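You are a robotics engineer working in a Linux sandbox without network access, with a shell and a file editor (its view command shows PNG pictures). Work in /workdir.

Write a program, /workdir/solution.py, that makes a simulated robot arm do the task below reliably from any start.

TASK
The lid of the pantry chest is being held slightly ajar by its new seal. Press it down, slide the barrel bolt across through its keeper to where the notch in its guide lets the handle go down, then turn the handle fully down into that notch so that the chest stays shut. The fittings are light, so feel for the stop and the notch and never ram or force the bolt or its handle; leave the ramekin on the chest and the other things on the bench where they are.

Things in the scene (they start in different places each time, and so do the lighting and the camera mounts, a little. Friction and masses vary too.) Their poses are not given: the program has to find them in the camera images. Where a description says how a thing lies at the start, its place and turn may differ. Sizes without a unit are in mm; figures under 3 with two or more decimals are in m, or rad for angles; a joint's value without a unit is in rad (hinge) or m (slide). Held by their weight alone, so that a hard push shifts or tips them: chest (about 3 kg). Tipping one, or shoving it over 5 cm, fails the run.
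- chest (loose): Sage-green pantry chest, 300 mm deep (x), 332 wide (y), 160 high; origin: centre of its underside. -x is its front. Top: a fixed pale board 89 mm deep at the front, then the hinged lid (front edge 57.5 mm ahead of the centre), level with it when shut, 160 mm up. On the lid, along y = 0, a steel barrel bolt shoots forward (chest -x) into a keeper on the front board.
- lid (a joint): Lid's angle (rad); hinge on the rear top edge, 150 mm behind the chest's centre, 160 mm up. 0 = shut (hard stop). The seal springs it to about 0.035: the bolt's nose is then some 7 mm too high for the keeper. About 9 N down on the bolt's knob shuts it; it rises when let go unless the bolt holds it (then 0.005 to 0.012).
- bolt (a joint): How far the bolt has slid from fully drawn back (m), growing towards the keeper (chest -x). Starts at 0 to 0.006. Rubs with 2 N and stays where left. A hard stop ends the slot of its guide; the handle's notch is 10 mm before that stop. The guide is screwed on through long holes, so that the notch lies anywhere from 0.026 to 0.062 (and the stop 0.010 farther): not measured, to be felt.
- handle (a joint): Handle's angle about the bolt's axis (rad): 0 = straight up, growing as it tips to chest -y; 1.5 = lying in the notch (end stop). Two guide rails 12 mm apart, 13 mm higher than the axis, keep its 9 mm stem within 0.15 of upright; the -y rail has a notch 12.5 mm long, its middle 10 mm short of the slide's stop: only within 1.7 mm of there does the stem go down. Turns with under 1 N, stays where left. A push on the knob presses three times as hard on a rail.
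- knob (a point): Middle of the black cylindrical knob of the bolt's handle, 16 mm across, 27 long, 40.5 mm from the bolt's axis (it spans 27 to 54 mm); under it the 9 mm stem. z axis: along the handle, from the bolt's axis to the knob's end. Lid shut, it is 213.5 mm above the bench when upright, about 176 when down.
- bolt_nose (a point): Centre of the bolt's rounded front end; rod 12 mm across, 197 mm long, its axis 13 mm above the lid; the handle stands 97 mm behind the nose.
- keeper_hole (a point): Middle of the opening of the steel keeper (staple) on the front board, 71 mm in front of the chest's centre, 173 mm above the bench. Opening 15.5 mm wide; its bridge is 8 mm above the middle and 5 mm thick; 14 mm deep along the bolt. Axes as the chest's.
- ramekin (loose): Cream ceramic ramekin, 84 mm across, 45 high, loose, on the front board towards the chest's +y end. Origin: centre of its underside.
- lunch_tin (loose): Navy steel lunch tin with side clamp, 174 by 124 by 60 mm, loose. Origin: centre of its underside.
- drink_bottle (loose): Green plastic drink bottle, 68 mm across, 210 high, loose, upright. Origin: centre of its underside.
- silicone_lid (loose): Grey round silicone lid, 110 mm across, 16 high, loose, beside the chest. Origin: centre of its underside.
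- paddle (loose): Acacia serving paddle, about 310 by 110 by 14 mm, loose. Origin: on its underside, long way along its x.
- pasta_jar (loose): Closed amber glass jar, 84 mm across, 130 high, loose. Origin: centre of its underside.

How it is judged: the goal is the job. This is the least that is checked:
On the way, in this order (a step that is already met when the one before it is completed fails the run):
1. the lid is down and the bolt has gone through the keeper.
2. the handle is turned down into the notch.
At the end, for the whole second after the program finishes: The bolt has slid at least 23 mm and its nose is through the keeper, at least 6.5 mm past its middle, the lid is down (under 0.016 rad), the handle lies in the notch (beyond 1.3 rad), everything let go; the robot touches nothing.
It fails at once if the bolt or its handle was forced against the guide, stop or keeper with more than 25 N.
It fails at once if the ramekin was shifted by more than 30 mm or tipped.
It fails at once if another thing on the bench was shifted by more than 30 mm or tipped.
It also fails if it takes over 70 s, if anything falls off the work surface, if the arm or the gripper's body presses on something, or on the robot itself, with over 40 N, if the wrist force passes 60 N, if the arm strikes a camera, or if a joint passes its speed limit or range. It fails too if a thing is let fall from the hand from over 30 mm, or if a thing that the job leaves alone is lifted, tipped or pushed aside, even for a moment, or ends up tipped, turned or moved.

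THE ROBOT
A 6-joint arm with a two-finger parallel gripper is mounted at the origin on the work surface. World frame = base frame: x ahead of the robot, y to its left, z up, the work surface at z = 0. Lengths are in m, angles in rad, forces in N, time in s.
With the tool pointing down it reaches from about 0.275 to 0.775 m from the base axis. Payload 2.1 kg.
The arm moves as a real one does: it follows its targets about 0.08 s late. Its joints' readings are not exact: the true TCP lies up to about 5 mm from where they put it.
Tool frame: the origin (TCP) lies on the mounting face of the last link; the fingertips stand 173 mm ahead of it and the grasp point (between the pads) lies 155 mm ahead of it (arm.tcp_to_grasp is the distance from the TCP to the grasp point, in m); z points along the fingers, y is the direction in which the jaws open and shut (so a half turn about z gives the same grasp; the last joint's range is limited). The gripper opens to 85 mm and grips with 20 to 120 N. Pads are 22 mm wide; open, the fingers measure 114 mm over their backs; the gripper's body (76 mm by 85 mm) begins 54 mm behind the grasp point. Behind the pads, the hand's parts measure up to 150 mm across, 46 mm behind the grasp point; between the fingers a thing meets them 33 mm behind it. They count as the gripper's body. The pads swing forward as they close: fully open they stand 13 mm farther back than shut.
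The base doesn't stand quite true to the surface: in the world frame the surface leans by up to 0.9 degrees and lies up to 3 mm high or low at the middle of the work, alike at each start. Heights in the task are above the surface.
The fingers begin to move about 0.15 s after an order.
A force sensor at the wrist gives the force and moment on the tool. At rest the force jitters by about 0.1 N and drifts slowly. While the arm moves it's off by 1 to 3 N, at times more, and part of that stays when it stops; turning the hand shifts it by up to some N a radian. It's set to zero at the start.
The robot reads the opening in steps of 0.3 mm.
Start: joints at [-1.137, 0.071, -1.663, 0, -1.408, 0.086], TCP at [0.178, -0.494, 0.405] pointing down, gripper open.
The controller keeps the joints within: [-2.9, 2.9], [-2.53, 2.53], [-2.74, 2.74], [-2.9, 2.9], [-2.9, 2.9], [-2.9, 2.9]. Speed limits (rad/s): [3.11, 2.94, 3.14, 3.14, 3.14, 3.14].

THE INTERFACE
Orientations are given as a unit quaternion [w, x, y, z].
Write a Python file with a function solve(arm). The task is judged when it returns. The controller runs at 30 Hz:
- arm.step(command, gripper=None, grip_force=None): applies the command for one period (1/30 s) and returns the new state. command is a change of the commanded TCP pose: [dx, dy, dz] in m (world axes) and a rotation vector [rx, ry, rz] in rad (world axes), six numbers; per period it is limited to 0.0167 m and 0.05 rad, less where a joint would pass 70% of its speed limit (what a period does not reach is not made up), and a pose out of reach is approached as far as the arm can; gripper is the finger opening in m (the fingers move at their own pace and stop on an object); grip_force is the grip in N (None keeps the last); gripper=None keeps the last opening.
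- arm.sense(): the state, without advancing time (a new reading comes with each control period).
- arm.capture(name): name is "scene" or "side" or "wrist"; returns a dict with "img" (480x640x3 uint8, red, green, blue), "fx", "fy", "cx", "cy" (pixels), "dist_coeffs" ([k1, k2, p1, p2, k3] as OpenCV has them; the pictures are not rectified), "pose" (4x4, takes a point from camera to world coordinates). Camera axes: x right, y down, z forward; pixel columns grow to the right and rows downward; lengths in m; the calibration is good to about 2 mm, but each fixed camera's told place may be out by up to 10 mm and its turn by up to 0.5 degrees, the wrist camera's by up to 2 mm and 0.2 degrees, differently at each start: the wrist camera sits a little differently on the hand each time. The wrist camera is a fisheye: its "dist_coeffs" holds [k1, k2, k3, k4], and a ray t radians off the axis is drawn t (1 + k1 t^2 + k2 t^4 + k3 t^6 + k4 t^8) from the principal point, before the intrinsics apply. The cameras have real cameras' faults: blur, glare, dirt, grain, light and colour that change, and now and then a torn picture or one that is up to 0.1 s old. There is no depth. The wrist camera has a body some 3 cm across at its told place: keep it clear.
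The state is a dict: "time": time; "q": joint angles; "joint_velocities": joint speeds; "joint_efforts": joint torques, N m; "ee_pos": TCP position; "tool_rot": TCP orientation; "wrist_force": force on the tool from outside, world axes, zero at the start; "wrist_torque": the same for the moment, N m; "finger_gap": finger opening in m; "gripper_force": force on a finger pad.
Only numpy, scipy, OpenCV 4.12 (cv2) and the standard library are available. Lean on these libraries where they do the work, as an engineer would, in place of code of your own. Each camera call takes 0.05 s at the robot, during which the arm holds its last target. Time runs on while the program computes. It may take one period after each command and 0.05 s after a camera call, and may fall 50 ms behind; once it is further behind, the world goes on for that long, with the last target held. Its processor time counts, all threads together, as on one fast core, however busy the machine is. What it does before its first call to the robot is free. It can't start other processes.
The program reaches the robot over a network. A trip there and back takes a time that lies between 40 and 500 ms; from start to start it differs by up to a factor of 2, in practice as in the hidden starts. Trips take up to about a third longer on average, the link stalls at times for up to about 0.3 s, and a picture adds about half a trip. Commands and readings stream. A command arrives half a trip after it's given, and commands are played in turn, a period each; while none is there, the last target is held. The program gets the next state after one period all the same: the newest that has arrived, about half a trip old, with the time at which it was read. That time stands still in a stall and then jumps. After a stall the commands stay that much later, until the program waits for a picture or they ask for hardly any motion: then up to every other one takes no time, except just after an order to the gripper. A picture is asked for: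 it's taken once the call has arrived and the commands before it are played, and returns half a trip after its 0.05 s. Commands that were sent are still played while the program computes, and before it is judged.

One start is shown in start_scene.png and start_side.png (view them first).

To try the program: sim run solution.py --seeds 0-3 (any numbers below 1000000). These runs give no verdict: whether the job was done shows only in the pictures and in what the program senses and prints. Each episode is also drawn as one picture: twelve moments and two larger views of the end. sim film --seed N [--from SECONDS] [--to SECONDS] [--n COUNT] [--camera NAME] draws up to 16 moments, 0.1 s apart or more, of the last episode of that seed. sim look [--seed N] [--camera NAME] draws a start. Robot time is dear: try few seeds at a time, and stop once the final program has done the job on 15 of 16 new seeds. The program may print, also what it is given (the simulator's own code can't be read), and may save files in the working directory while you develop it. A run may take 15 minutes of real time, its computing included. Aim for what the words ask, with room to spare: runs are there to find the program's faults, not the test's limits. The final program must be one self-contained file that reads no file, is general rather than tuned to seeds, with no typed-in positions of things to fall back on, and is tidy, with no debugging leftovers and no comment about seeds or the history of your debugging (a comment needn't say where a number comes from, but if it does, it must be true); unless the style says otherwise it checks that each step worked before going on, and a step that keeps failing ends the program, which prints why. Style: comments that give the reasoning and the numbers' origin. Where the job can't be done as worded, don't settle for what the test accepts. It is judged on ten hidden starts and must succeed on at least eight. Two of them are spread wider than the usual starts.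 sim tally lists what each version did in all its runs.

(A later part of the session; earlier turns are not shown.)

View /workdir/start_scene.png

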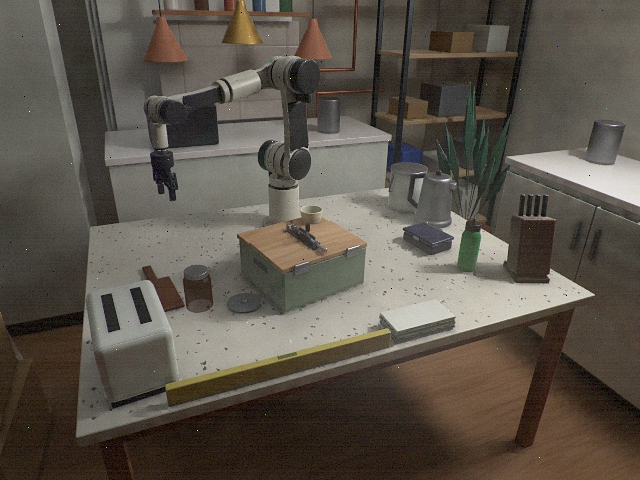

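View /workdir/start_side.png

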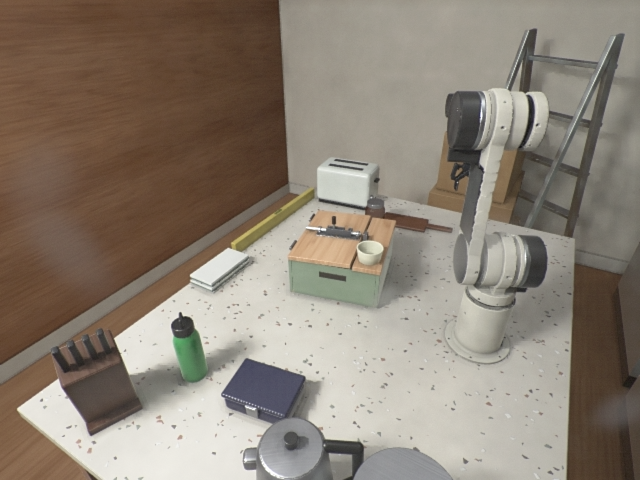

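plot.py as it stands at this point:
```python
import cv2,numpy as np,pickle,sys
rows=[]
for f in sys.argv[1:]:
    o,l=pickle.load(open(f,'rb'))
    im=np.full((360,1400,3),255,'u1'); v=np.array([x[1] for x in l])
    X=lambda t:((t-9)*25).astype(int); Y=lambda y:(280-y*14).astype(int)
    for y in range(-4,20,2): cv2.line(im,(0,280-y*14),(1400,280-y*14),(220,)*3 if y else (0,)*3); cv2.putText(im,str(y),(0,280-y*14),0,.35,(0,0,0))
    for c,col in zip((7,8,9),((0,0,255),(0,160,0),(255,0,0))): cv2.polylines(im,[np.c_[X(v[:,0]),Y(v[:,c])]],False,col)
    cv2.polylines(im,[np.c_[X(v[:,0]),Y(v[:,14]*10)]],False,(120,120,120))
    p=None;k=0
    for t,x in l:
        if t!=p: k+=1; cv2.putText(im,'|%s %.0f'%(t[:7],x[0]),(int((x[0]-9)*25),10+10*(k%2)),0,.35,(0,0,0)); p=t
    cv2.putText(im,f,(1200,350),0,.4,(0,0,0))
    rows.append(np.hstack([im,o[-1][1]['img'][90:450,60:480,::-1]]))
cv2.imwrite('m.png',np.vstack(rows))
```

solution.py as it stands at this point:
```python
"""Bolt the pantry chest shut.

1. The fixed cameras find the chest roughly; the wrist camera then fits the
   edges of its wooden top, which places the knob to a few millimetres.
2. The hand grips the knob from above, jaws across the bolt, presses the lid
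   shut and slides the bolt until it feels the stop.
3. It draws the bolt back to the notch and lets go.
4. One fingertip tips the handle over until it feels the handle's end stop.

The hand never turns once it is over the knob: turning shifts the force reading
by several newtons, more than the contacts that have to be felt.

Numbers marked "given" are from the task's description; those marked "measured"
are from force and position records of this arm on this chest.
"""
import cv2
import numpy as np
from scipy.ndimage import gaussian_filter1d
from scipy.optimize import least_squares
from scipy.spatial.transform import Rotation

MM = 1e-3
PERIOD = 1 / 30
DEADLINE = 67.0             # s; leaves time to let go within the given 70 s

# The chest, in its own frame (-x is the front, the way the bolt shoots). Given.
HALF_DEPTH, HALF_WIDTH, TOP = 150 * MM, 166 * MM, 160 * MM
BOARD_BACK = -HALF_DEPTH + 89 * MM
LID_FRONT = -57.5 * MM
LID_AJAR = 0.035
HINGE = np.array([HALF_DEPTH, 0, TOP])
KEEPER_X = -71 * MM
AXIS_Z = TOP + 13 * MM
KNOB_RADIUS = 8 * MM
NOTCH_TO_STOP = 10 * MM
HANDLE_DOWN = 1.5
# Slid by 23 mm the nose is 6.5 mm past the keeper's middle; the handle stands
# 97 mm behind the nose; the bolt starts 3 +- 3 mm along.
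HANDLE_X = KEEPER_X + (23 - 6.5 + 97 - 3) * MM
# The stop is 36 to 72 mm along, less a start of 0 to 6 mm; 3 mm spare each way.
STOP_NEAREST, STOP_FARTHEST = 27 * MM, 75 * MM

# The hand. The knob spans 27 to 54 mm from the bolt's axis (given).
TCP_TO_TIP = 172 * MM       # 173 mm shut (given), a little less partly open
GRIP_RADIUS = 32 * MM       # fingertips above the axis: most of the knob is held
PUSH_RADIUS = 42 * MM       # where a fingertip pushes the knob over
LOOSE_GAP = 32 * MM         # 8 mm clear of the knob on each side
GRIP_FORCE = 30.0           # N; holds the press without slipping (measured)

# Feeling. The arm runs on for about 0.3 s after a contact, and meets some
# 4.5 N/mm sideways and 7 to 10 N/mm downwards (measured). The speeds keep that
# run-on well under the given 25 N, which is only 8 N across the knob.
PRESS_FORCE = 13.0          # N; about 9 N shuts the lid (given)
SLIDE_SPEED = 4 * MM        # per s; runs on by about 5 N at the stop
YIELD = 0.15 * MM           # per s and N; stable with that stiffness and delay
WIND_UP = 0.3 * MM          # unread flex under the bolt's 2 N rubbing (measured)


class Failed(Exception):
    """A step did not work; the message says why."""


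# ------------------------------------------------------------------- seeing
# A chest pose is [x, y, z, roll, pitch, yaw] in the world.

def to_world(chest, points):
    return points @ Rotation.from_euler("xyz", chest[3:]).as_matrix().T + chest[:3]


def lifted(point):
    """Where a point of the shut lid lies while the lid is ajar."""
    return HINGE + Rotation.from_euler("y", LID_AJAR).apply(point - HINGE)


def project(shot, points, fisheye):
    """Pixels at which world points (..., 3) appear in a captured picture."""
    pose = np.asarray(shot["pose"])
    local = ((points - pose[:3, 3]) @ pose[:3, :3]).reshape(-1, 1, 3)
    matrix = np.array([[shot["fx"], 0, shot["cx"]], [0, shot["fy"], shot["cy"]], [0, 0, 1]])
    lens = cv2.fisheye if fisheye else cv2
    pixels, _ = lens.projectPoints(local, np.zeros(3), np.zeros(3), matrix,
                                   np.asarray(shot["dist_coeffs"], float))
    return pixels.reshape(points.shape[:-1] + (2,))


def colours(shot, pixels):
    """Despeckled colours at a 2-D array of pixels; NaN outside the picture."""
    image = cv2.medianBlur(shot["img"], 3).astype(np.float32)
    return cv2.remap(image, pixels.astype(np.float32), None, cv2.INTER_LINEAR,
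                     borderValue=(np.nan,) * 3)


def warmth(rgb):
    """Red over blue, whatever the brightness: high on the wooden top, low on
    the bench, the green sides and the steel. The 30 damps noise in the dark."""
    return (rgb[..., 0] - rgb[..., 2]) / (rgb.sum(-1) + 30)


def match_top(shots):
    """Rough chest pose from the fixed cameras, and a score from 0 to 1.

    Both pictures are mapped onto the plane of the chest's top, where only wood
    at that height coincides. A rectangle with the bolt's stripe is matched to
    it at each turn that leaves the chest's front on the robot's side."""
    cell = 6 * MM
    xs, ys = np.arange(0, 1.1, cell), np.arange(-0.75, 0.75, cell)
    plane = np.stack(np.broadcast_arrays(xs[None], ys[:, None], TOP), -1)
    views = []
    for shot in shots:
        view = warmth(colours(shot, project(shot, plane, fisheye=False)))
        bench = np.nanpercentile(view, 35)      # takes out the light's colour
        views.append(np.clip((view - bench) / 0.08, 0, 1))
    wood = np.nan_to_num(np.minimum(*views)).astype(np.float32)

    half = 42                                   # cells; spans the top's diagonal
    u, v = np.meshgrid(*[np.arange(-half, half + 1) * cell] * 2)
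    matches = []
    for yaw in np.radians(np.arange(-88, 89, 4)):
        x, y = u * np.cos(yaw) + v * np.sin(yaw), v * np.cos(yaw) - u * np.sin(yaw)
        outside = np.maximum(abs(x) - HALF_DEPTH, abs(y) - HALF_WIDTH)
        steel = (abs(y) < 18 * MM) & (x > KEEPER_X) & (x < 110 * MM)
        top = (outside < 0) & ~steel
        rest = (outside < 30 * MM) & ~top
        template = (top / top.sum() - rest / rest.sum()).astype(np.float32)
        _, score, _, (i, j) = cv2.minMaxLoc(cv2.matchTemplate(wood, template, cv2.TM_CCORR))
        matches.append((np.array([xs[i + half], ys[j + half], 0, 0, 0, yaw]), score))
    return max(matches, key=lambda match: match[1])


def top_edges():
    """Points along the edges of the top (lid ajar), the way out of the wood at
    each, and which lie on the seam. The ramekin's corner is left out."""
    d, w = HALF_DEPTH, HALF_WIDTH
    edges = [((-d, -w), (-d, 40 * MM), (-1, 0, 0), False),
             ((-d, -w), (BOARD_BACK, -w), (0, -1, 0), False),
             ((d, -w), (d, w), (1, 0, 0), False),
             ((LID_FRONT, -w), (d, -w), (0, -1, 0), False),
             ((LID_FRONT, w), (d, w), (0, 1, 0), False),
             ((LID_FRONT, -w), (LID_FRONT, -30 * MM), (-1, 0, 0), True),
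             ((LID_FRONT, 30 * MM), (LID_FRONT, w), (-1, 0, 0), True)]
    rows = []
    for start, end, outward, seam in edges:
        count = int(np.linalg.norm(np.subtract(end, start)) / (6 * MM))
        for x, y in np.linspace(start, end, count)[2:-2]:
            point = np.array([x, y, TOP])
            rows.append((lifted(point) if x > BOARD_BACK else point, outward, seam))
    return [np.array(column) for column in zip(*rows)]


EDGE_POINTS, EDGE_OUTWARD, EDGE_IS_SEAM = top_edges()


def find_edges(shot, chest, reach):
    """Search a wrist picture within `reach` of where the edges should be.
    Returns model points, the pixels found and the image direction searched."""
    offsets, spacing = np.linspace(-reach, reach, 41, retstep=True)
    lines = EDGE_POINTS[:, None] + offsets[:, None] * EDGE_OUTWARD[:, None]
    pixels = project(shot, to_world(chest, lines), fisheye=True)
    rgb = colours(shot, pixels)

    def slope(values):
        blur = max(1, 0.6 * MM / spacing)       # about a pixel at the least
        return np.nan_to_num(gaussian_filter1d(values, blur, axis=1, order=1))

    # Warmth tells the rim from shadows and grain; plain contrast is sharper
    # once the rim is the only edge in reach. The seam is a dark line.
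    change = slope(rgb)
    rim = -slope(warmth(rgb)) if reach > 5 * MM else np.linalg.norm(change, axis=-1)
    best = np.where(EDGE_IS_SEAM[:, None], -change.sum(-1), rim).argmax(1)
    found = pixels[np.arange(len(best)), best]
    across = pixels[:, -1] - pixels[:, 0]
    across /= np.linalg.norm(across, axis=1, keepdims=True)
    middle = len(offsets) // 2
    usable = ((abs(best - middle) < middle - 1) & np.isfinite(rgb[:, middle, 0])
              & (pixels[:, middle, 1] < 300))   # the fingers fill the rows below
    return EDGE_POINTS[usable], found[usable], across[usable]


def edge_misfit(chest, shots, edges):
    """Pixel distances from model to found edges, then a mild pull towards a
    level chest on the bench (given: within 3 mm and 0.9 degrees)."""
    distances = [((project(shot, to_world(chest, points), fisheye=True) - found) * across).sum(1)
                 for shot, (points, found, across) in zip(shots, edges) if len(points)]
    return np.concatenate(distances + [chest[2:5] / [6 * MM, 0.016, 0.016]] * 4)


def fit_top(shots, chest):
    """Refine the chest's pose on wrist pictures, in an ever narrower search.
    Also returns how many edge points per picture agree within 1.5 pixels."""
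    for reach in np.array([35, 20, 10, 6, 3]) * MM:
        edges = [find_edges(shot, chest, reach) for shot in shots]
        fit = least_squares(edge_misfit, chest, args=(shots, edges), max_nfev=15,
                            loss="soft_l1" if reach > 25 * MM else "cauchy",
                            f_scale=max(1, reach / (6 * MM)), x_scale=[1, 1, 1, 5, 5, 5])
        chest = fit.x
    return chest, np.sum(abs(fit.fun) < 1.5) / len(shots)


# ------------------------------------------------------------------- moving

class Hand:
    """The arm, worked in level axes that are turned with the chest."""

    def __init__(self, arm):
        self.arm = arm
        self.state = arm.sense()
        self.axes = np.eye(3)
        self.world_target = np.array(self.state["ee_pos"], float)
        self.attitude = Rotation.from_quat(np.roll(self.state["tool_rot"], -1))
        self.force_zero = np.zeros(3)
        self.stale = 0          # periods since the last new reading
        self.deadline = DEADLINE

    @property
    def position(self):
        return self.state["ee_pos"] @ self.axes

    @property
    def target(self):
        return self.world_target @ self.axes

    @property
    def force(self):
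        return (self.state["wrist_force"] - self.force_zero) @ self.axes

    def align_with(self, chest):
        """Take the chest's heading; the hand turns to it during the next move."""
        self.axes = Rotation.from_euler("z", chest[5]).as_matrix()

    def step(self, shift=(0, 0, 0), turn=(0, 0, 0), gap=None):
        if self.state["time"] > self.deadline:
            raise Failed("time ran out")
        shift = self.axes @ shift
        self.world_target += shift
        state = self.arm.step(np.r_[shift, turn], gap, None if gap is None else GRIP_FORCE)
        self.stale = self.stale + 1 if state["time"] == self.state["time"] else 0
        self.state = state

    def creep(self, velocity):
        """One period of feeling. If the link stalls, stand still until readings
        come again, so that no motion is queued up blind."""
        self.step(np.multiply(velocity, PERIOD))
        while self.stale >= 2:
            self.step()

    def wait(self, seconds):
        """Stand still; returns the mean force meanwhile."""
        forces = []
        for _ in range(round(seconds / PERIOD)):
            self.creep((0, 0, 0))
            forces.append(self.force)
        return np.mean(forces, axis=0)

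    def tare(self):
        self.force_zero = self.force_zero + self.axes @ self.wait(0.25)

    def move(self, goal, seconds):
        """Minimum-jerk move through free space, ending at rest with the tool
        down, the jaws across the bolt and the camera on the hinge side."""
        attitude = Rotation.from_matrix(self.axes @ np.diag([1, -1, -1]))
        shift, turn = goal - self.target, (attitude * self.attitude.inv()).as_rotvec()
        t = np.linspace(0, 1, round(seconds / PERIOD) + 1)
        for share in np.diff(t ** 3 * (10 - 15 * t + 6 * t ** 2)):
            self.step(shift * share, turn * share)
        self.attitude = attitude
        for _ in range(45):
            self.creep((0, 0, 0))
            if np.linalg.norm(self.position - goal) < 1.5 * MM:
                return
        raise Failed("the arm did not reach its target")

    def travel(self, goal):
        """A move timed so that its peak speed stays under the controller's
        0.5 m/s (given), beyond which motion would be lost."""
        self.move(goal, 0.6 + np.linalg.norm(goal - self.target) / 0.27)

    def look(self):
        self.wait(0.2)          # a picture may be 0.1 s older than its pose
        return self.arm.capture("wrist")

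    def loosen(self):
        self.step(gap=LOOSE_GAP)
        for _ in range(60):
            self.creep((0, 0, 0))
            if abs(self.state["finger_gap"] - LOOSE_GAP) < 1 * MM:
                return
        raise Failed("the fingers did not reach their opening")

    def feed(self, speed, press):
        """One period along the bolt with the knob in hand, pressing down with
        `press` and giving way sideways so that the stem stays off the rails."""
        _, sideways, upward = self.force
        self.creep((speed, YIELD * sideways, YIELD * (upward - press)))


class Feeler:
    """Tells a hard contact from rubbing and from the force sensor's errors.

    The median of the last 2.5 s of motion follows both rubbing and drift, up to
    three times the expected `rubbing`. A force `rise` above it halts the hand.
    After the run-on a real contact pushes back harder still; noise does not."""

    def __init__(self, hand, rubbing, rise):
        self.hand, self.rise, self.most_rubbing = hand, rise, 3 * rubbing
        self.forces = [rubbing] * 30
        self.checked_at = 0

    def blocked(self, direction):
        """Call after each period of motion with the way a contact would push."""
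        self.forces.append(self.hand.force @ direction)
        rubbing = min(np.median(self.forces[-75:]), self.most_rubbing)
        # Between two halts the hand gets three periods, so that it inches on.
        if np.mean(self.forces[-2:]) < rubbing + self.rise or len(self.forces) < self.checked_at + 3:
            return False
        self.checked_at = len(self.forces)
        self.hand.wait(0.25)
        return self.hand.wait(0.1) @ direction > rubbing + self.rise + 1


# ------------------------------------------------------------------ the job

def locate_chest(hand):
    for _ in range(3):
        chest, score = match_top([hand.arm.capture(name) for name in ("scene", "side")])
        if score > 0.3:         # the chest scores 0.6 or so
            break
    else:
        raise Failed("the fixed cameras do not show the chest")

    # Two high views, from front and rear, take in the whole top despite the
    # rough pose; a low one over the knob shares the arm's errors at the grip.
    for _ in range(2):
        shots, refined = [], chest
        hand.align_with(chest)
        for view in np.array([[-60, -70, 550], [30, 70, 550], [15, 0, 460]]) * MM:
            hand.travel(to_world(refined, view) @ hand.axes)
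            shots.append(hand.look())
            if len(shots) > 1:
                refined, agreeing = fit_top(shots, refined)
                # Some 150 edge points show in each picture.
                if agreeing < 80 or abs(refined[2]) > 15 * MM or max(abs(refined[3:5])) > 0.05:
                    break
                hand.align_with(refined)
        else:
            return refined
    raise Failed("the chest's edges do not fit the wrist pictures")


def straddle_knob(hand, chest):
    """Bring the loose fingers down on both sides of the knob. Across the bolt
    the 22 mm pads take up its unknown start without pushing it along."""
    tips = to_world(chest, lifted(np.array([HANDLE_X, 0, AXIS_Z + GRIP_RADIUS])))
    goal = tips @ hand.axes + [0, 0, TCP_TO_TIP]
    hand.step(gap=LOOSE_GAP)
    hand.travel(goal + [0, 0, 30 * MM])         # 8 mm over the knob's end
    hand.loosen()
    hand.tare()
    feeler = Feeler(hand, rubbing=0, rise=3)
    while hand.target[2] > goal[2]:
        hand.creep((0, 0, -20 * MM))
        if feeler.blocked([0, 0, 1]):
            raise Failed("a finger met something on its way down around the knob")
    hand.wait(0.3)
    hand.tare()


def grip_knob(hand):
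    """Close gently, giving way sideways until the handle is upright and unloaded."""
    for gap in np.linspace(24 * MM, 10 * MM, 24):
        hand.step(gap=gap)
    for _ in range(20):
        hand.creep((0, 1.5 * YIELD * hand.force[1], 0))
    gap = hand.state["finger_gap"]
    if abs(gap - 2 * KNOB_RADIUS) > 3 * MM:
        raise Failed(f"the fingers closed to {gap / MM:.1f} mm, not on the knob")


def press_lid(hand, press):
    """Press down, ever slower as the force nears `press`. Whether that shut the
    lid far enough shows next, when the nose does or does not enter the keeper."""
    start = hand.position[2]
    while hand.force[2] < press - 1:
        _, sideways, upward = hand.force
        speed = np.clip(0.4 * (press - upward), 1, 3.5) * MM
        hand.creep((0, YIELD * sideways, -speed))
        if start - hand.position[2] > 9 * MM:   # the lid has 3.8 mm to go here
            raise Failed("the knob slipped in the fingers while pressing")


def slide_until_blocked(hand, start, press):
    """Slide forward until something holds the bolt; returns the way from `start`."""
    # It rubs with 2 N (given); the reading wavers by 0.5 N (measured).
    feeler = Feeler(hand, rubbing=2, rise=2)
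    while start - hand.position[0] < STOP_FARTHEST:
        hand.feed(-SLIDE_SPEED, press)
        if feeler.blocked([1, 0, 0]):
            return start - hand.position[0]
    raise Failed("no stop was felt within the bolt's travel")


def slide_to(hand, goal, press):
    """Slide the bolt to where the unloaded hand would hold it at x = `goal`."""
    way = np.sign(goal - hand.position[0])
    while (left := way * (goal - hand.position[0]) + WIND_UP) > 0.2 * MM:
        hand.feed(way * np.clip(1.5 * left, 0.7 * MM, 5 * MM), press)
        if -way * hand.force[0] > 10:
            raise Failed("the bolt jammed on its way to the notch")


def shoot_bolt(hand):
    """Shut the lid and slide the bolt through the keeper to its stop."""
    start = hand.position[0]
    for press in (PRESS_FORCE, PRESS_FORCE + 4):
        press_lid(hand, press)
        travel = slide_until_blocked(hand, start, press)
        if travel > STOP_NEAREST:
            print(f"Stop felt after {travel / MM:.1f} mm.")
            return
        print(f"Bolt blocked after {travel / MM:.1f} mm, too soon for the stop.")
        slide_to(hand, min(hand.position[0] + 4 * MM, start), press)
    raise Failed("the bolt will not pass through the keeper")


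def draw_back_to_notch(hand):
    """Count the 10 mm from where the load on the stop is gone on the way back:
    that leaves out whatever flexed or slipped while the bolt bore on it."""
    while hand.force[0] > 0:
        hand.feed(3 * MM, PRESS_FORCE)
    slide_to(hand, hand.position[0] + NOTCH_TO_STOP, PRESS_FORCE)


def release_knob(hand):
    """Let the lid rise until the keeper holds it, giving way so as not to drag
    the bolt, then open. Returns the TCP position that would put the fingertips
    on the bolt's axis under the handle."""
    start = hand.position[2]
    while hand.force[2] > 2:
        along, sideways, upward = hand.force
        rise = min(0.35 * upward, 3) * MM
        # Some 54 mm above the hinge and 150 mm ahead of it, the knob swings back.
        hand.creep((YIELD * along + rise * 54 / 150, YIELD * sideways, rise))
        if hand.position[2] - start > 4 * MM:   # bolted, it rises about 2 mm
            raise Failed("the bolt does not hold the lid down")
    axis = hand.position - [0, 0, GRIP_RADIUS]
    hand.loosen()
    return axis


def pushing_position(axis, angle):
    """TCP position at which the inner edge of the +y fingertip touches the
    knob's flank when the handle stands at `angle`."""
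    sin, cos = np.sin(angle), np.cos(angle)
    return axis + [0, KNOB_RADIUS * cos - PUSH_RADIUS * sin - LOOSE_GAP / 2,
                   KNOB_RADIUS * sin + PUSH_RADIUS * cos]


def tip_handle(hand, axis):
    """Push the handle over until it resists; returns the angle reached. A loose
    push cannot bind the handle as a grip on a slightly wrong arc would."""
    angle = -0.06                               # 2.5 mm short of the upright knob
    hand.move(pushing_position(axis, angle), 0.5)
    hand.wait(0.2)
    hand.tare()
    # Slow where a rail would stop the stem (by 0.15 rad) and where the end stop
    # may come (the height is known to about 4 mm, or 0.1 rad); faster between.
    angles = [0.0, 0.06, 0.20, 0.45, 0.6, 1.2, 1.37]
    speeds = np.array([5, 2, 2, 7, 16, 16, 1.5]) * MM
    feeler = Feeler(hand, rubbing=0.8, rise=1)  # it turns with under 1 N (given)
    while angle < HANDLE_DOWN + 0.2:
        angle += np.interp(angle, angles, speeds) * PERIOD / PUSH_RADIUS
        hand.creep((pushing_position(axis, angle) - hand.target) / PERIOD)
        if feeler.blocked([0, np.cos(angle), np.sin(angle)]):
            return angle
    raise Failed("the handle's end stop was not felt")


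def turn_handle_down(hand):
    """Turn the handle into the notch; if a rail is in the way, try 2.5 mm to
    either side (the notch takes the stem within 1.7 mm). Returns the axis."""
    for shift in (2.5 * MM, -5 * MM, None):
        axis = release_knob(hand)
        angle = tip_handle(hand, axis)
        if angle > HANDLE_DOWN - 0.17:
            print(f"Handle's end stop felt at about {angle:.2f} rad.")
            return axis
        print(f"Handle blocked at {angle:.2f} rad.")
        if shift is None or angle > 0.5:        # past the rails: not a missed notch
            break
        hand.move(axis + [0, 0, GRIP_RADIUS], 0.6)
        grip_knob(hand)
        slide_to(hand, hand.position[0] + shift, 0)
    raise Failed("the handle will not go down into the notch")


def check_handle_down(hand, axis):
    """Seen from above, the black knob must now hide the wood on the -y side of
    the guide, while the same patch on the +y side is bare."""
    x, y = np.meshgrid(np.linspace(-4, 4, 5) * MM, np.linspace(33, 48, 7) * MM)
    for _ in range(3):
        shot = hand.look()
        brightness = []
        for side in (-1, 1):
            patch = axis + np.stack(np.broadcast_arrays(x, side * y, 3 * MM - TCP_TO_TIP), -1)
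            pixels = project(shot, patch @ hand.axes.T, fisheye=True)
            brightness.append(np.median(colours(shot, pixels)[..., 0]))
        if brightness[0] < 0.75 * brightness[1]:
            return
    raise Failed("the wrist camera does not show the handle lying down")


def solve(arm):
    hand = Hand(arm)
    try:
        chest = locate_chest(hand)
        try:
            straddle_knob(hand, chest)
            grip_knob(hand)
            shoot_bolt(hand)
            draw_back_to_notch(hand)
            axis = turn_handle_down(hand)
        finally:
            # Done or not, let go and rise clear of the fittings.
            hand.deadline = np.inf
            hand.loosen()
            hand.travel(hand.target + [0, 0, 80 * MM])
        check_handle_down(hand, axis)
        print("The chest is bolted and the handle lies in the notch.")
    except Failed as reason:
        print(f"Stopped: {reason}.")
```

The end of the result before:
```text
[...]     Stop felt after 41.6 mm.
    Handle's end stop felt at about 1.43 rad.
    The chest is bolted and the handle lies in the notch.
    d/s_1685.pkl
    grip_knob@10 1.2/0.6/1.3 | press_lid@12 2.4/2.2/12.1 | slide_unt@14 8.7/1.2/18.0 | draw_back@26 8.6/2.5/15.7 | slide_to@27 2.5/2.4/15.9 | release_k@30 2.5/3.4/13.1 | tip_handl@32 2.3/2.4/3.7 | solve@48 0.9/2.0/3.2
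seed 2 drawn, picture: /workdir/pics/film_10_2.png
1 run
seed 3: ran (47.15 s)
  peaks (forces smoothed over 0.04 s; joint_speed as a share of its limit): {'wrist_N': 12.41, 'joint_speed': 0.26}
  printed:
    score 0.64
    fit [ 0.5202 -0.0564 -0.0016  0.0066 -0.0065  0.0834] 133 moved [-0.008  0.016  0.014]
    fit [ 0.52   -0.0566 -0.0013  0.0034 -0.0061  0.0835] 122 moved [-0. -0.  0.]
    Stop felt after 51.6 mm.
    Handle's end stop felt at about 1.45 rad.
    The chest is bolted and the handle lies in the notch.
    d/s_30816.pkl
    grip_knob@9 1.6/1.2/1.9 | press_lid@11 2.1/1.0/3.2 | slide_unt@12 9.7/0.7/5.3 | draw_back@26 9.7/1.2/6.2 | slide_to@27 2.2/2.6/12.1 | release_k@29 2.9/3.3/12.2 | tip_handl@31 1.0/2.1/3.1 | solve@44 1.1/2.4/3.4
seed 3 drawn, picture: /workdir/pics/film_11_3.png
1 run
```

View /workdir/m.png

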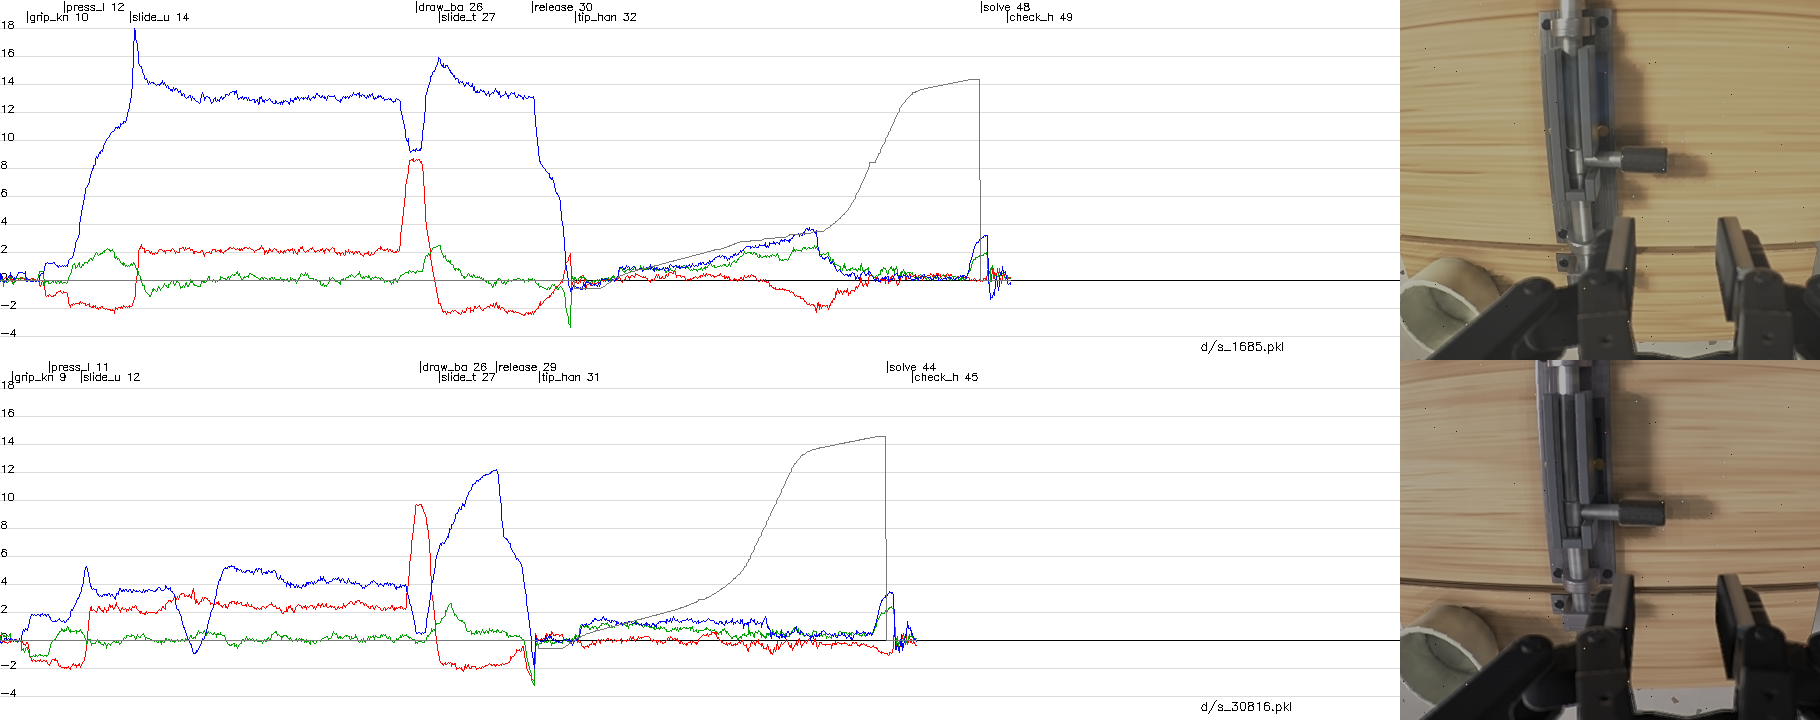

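```bash
cd /workdir; cat > rect.py <<'E'
from solution import *
import pickle,sys
ims=[]
for f in sys.argv[1:]:
    o,l=pickle.load(open(f,'rb'))
    ch,_=match_top([o[0][1],o[1][1]]); ch,_=fit_top([c for n,c,s in o[2:5]],ch)
    A=Rotation.from_euler('z',ch[5]).as_matrix(); Rc=Rotation.from_euler('xyz',ch[3:]).as_matrix()
    loc=lambda v:(A@(v[4:7]*MM-[0,0,TCP_TO_TIP])-ch[:3])@Rc
    g={t:v for t,v in l}
    print(f,{k[:6]:np.round(loc(g[k])*1e3,1).tolist() for k in('grip_knob','slide_until_blocked','slide_to','release_knob','tip_handle')})
    x0=loc(g['tip_handle'])[0]
    x,y=np.meshgrid(x0+np.arange(40,-40,-1/6)*MM,np.arange(20,-70,-1/6)*MM,indexing='ij')
    P=np.stack([x,y,AXIS_Z+.0015-y/np.tan(1.5)],-1)
    im=cv2.remap(o[-1][1]['img'][...,::-1].copy(),project(o[-1][1],to_world(ch,P),True).astype('f4'),None,cv2.INTER_CUBIC)
    im=cv2.convertScaleAbs(im,alpha=1.5)
    for r in range(0,480,30): im[r,::4]=(0,255,0)
    im[::4,120]=(0,255,0)
    ims.append(im)
cv2.imwrite('m.png',np.vstack([np.hstack(ims[i:i+2]) for i in range(0,len(ims),2)]))
E
python3 rect.py $(ls -tr d/s_*)
```

View /workdir/m.png

```text
d/s_13360.pkl {'grip_k': [41.1, 0.3, 208.2], 'slide_': [-7.9, 1.1, 204.0], 'releas': [-8.1, 0.8, 206.0], 'tip_ha': [-7.6, -56.2, 186.4]}
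d/s_53504.pkl {'grip_k': [41.1, -0.4, 208.5], 'slide_': [-1.6, -1.0, 203.6], 'releas': [-1.7, -1.2, 205.6], 'tip_ha': [-1.1, -57.8, 186.4]}
d/s_1685.pkl {'grip_k': [41.1, -0.0, 208.2], 'slide_': [15.1, 0.3, 204.4], 'releas': [15.8, 0.9, 205.9], 'tip_ha': [15.8, -56.0, 187.6]}
d/s_30816.pkl {'grip_k': [41.1, 0.1, 208.2], 'slide_': [-2.0, 0.0, 205.2], 'releas': [-0.4, 0.7, 207.4], 'tip_ha': [-1.0, -56.5, 188.2]}
```

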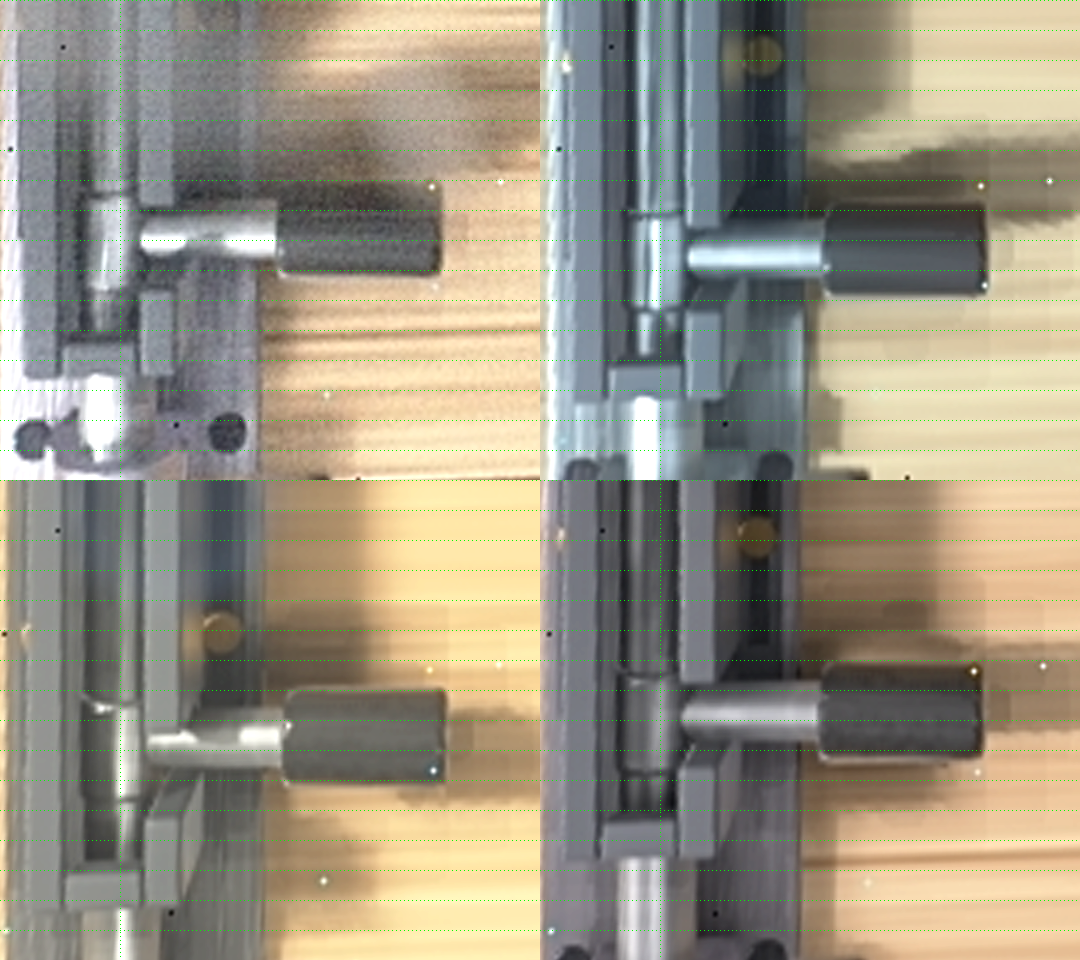

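```bash
cd /workdir; python3 - <<'E'
s=open('solution.py').read()
def rep(a,b):
    global s
    assert s.count(a)==1,a
    s=s.replace(a,b)
rep("TCP_TO_TIP = 172 * MM       # 173 mm shut (given), a little less partly open","TCP_TO_TIP = 173 * MM       # given when shut; nearly the same at LOOSE_GAP")
rep("0.6, 1.2, 1.37]","0.6, 1.18, 1.35]")
rep('''    """Turn the handle into the notch; if a rail is in the way, try 2.5 mm to
    either side (the notch takes the stem within 1.7 mm). Returns the axis."""
    for shift in (2.5 * MM, -5 * MM, None):''','''    """Turn the handle into the notch; returns the axis as release_knob does.
    The round stem finds its own way in from 3 mm off or more (measured), so if
    a rail stops it, the places to try are 5 mm to either side."""
    for shift in (-5 * MM, 10 * MM, None):''')
open('solution.py','w').write(s)
E
sed 's/^NOTCH_TO_STOP = 10/NOTCH_TO_STOP = 3.3/' solution.py | cat - wrap.py > fault_notch.py
sim run fault_notch.py --seeds 4;cat solution.py wrap.py > dev.py; sim run dev.py --seeds 0-1; python3 plot.py $(ls -tr d/s_* | tail -3)
```

View /workdir/m.png

```text
seed 4: ran (49.88 s)
  peaks (forces smoothed over 0.04 s; joint_speed as a share of its limit): {'wrist_N': 15.9, 'joint_speed': 0.32}
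  printed:
    score 0.75
    fit [ 0.5125  0.0348 -0.0015 -0.0008  0.0247 -0.3709] 125 moved [ 0.015 -0.007  0.048]
    fit [ 0.5132  0.0347 -0.0012  0.002   0.018  -0.3704] 116 moved [ 0.001 -0.     0.   ]
    Stop felt after 70.2 mm.
    Handle blocked at 0.19 rad.
    Stopped: the bolt jammed on its way to the notch.
    d/s_81056.pkl
    grip_knob@10 2.0/2.3/1.8 | press_lid@12 2.4/2.2/12.1 | slide_unt@14 8.2/1.5/16.9 | draw_back@33 8.2/1.7/14.7 | slide_to@33 2.7/0.4/15.3 | release_k@35 2.4/1.0/13.6 | tip_handl@37 0.9/3.1/2.7 | turn_hand@44 0.8/3.1/2.6 | grip_knob@44 1.7/1.0/2.1 | slide_to@46 10.1/1.5/4.7 | solve@47 11.8/0.9/3.4
seed 4 drawn, picture: /workdir/pics/film_12_4.png
1 run
seed 0: ran (55.24 s)
  peaks (forces smoothed over 0.04 s; joint_speed as a share of its limit): {'wrist_N': 18.07, 'joint_speed': 0.32}
  printed:
    score 0.73
    fit [ 0.5707  0.0517  0.001   0.0061  0.0202 -0.4279] 127 moved [ 0.025 -0.014 -0.009]
    fit [ 0.5711  0.0513  0.001   0.0068  0.0137 -0.4278] 116 moved [ 0. -0.  0.]
    Stop felt after 60.3 mm.
    Handle's end stop felt at about 1.48 rad.
    The chest is bolted and the handle lies in the notch.
    d/s_71216.pkl
    grip_knob@10 1.3/1.0/1.3 | press_lid@12 2.4/2.8/12.4 | slide_unt@15 9.1/1.4/18.6 | draw_back@32 9.1/1.6/14.8 | slide_to@33 2.3/0.8/15.4 | release_k@35 2.1/4.1/13.0 | tip_handl@37 0.8/1.3/3.2 | solve@52 1.5/2.5/3.7
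seed 1: ran (56.33 s)
  peaks (forces smoothed over 0.04 s; joint_speed as a share of its limit): {'wrist_N': 17.32, 'joint_speed': 0.35}
  printed:
    score 0.72
    fit [5.045e-01 1.654e-01 2.400e-03 1.000e-04 6.800e-03 3.270e-02] 114 moved [ 0.001  0.003 -0.037]
    fit [0.5045 0.1658 0.0023 0.0036 0.002  0.0312] 100 moved [-0.     0.    -0.002]
    Stop felt after 65.8 mm.
    Handle's end stop felt at about 1.50 rad.
    The chest is bolted and the handle lies in the notch.
    d/s_90508.pkl
    grip_knob@10 1.6/5.7/2.2 | press_lid@12 1.9/4.0/12.0 | slide_unt@15 8.9/1.6/17.9 | draw_back@32 9.0/2.2/15.1 | slide_to@33 2.2/1.2/15.5 | release_k@36 1.9/2.6/13.2 | tip_handl@38 1.3/1.6/3.5 | solve@54 1.4/1.9/3.9
seed 0 drawn, picture: /workdir/pics/film_14_0.png
seed 1 drawn, picture: /workdir/pics/film_14_1.png
2 run
```

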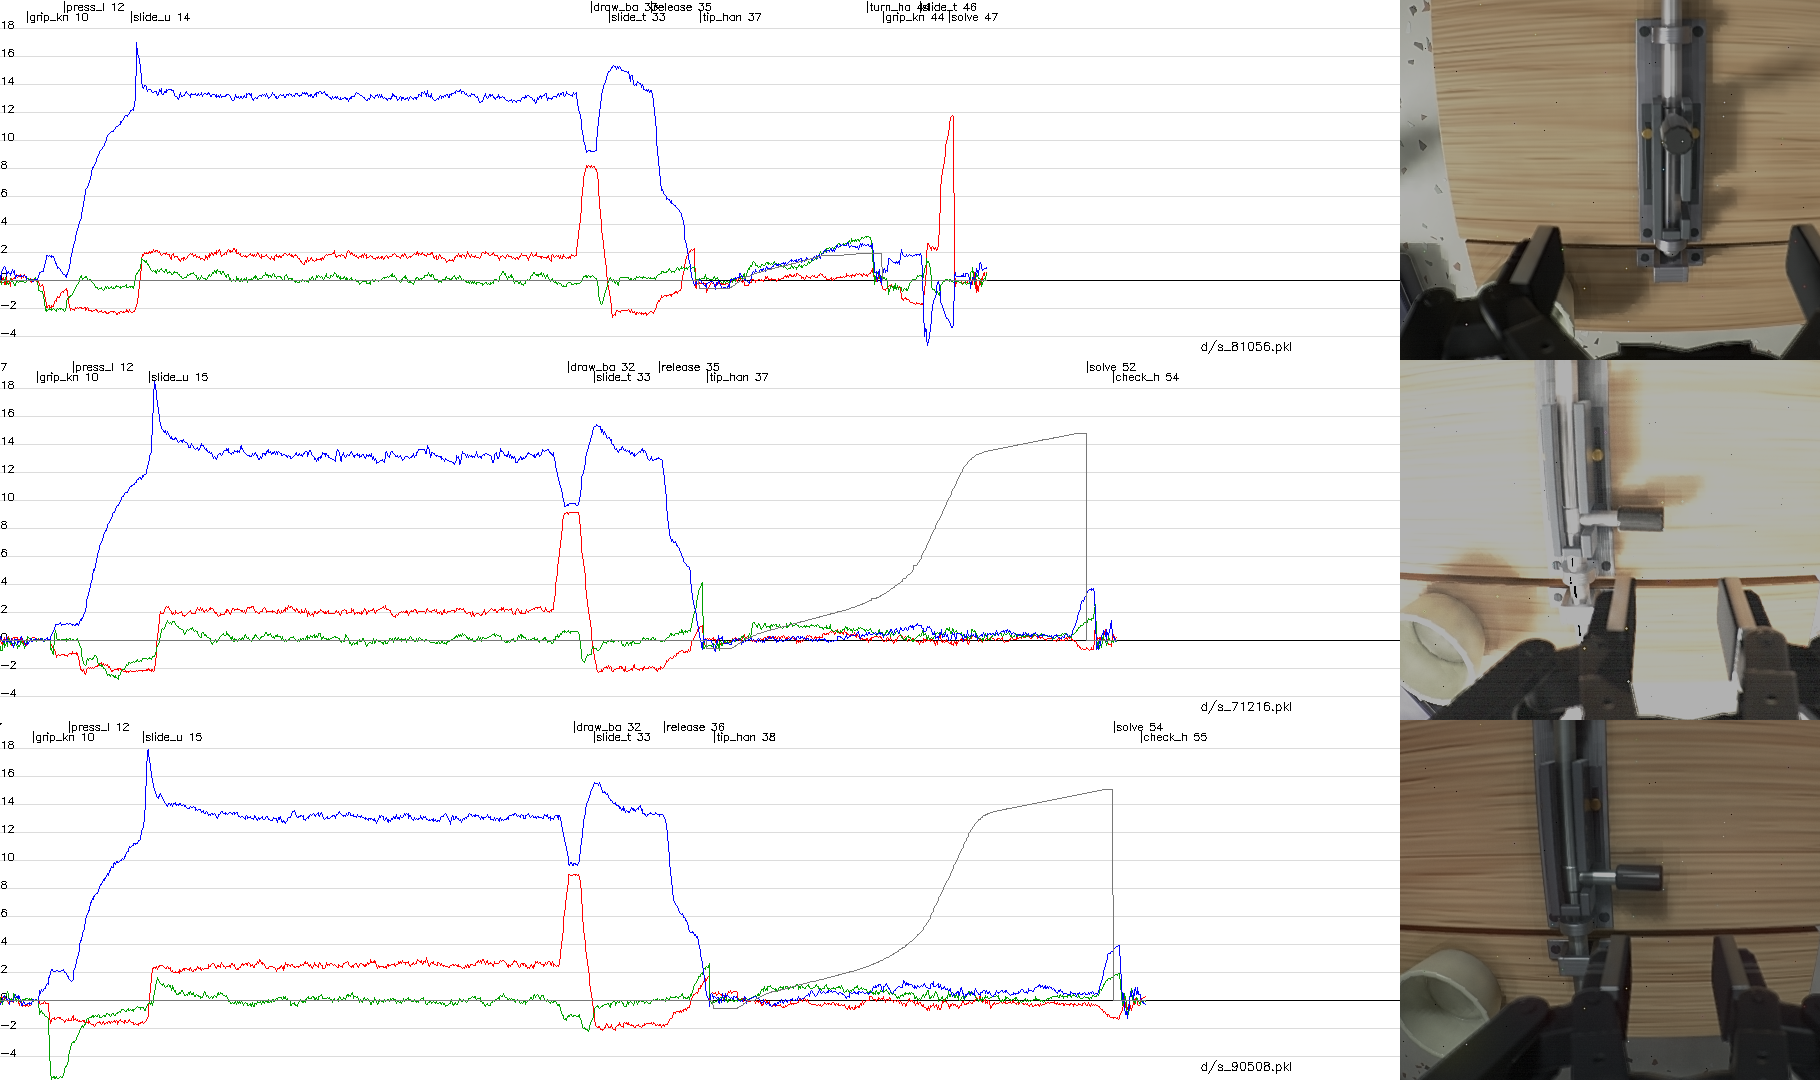

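```bash
cd /workdir; python3 - <<'E'
s=open('solution.py').read()
def rep(a,b):
    global s
    assert s.count(a)==1,a
    s=s.replace(a,b)
rep("3 mm spare each way.\nSTOP_NEAREST, STOP_FARTHEST = 27 * MM, 75 * MM\n",
"""5 mm spare each way.
STOP_NEAREST, STOP_FARTHEST = 25 * MM, 77 * MM
# 54 mm above the hinge and about 150 mm ahead of it, the knob swings forward by
# this share of the way that it goes down with the lid.
SWING = 54 / 150
""")
rep('''        _, sideways, upward = hand.force
        speed = np.clip(0.4''','''        along, sideways, upward = hand.force
        speed = np.clip(0.4''')
rep("hand.creep((0, YIELD * sideways, -speed))","hand.creep((YIELD * along - SWING * speed, YIELD * sideways, -speed))")
rep('''        # Some 54 mm above the hinge and 150 mm ahead of it, the knob swings back.
''','')
rep("rise * 54 / 150","SWING * rise")
rep("def draw_back_to_notch(hand):","def draw_back_to_notch(hand, press):")
rep("hand.feed(3 * MM, PRESS_FORCE)","hand.feed(3 * MM, press)")
rep("NOTCH_TO_STOP, PRESS_FORCE)","NOTCH_TO_STOP, press)")
rep("            draw_back_to_notch(hand)\n","            draw_back_to_notch(hand, PRESS_FORCE)\n")
a=s.index("def slide_to(");b=s.index("def shoot_bolt")
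s=s[:a]+'''def draw_back(hand, distance, press):
    """Draw the bolt back by the arm's measured position, slowing near the end
    so that the late readings cause no overshoot."""
    goal = hand.position[0] + distance + WIND_UP
    while goal - hand.position[0] > 0.2 * MM:
        hand.feed(np.clip(1.5 * (goal - hand.position[0]), 0.7 * MM, 5 * MM), press)
        if hand.force[0] < -9:
            raise Failed("the bolt jammed while being drawn back")


'''+s[b:]
rep("slide_to(hand, min(hand.position[0] + 4 * MM, start), press)","draw_back(hand, min(4 * MM, travel), press)")
rep("slide_to(hand, hand.position[0] + NOTCH_TO_STOP, press)","draw_back(hand, NOTCH_TO_STOP, press)")
a=s.index("def turn_handle_down");b=s.index("def check_handle_down")
s=s[:a]+'''def turn_handle_down(hand):
    """Turn the handle into the notch; returns the axis as release_knob does.
    If a rail is in the way, the notch is measured off from the stop once more,
    without pressing, since the keeper now holds the lid."""
    for last_try in (False, True):
        axis = release_knob(hand)
        angle = tip_handle(hand, axis)
        if angle > HANDLE_DOWN - 0.15:
            print(f"Handle's end stop felt at about {angle:.2f} rad.")
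            return axis
        print(f"Handle blocked at {angle:.2f} rad.")
        if last_try or angle > 0.5:             # past the rails: not a missed notch
            break
        hand.move(axis + [0, 0, GRIP_RADIUS], 0.6)
        grip_knob(hand)
        slide_until_blocked(hand, hand.position[0], press=0)
        draw_back_to_notch(hand, press=0)
    raise Failed("the handle will not go down into the notch")


'''+s[b:]
rep("[5, 2, 2, 7, 16, 16, 1.5]","[5, 2.5, 2.5, 10, 16, 16, 1.5]")
open('solution.py','w').write(s)
# fault: only the first draw-back is short
f=s.replace("draw_back(hand, NOTCH_TO_STOP, press)","draw_back(hand, 3.3*MM if press else NOTCH_TO_STOP, press)")
open('fault_notch.py','w').write(f+open('wrap.py').read())
E
sim run fault_notch.py --seeds 3;cat solution.py wrap.py > dev.py; sim run dev.py --seeds 4-5; python3 plot.py $(ls -tr d/s_* | tail -3)
```

View /workdir/m.png

```text
seed 3: ran (60.59 s)
  peaks (forces smoothed over 0.04 s; joint_speed as a share of its limit): {'wrist_N': 15.87, 'joint_speed': 0.26}
  printed:
    score 0.64
    fit [ 0.5202 -0.0564 -0.0016  0.0066 -0.0065  0.0834] 133 moved [-0.008  0.016  0.014]
    fit [ 0.52   -0.0566 -0.0013  0.0034 -0.0061  0.0835] 122 moved [-0. -0.  0.]
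    Stop felt after 53.0 mm.
    Handle blocked at 0.21 rad.
    Handle's end stop felt at about 1.49 rad.
    The chest is bolted and the handle lies in the notch.
    d/s_30816.pkl
    grip_knob@9 1.6/1.2/2.0 | press_lid@11 2.1/1.2/12.1 | slide_unt@13 9.1/0.6/13.5 | draw_back@27 9.2/1.6/15.1 | draw_back@28 2.0/2.3/15.4 | release_k@29 1.7/4.2/13.7 | tip_handl@31 0.4/2.9/2.3 | turn_hand@37 0.7/2.9/2.3 | grip_knob@37 0.3/2.0/2.7 | slide_unt@39 8.7/0.8/2.3 | draw_back@40 8.6/0.7/3.3 | draw_back@41 3.4/2.0/4.2 | release_k@44 2.9/0.4/0.4 | tip_handl@44 0.6/1.5/3.7 | solve@58 1.5/1.7/4.0
seed 3 drawn, picture: /workdir/pics/film_15_3.png
1 run
seed 4: ran (52.88 s)
  peaks (forces smoothed over 0.04 s; joint_speed as a share of its limit): {'wrist_N': 15.41, 'joint_speed': 0.32}
  printed:
    score 0.75
    fit [ 0.5125  0.0348 -0.0015 -0.0008  0.0247 -0.3709] 125 moved [ 0.015 -0.007  0.048]
    fit [ 0.5132  0.0347 -0.0012  0.002   0.018  -0.3704] 116 moved [ 0.001 -0.     0.   ]
    Stop felt after 70.2 mm.
    Handle's end stop felt at about 1.42 rad.
    The chest is bolted and the handle lies in the notch.
    d/s_81056.pkl
    grip_knob@10 2.0/2.3/1.8 | press_lid@12 2.2/2.2/12.1 | slide_unt@14 8.0/0.6/13.6 | draw_back@32 8.0/2.0/14.9 | draw_back@33 2.6/0.5/15.4 | release_k@36 2.5/1.8/13.0 | tip_handl@38 0.9/1.2/2.6 | solve@50 0.8/1.7/2.9
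seed 5: ran (50.66 s)
  peaks (forces smoothed over 0.04 s; joint_speed as a share of its limit): {'wrist_N': 15.41, 'joint_speed': 0.3}
  printed:
    score 0.59
    fit [ 0.5236  0.0182 -0.0018 -0.0048  0.0115 -0.1865] 127 moved [0.008 0.    0.023]
    fit [ 0.5243  0.0181 -0.0016 -0.0054  0.0053 -0.1862] 116 moved [ 0.001 -0.     0.   ]
    Stop felt after 59.9 mm.
    Handle's end stop felt at about 1.43 rad.
    The chest is bolted and the handle lies in the notch.
    d/s_7517.pkl
    grip_knob@10 1.5/0.9/1.6 | press_lid@12 2.3/1.3/12.1 | slide_unt@14 9.4/1.1/13.5 | draw_back@29 9.4/2.1/15.3 | draw_back@30 2.5/1.0/15.7 | release_k@33 2.3/2.9/13.0 | tip_handl@35 0.9/1.4/3.0 | solve@48 1.1/1.6/3.4
seed 4 drawn, picture: /workdir/pics/film_17_4.png
seed 5 drawn, picture: /workdir/pics/film_17_5.png
2 run
```

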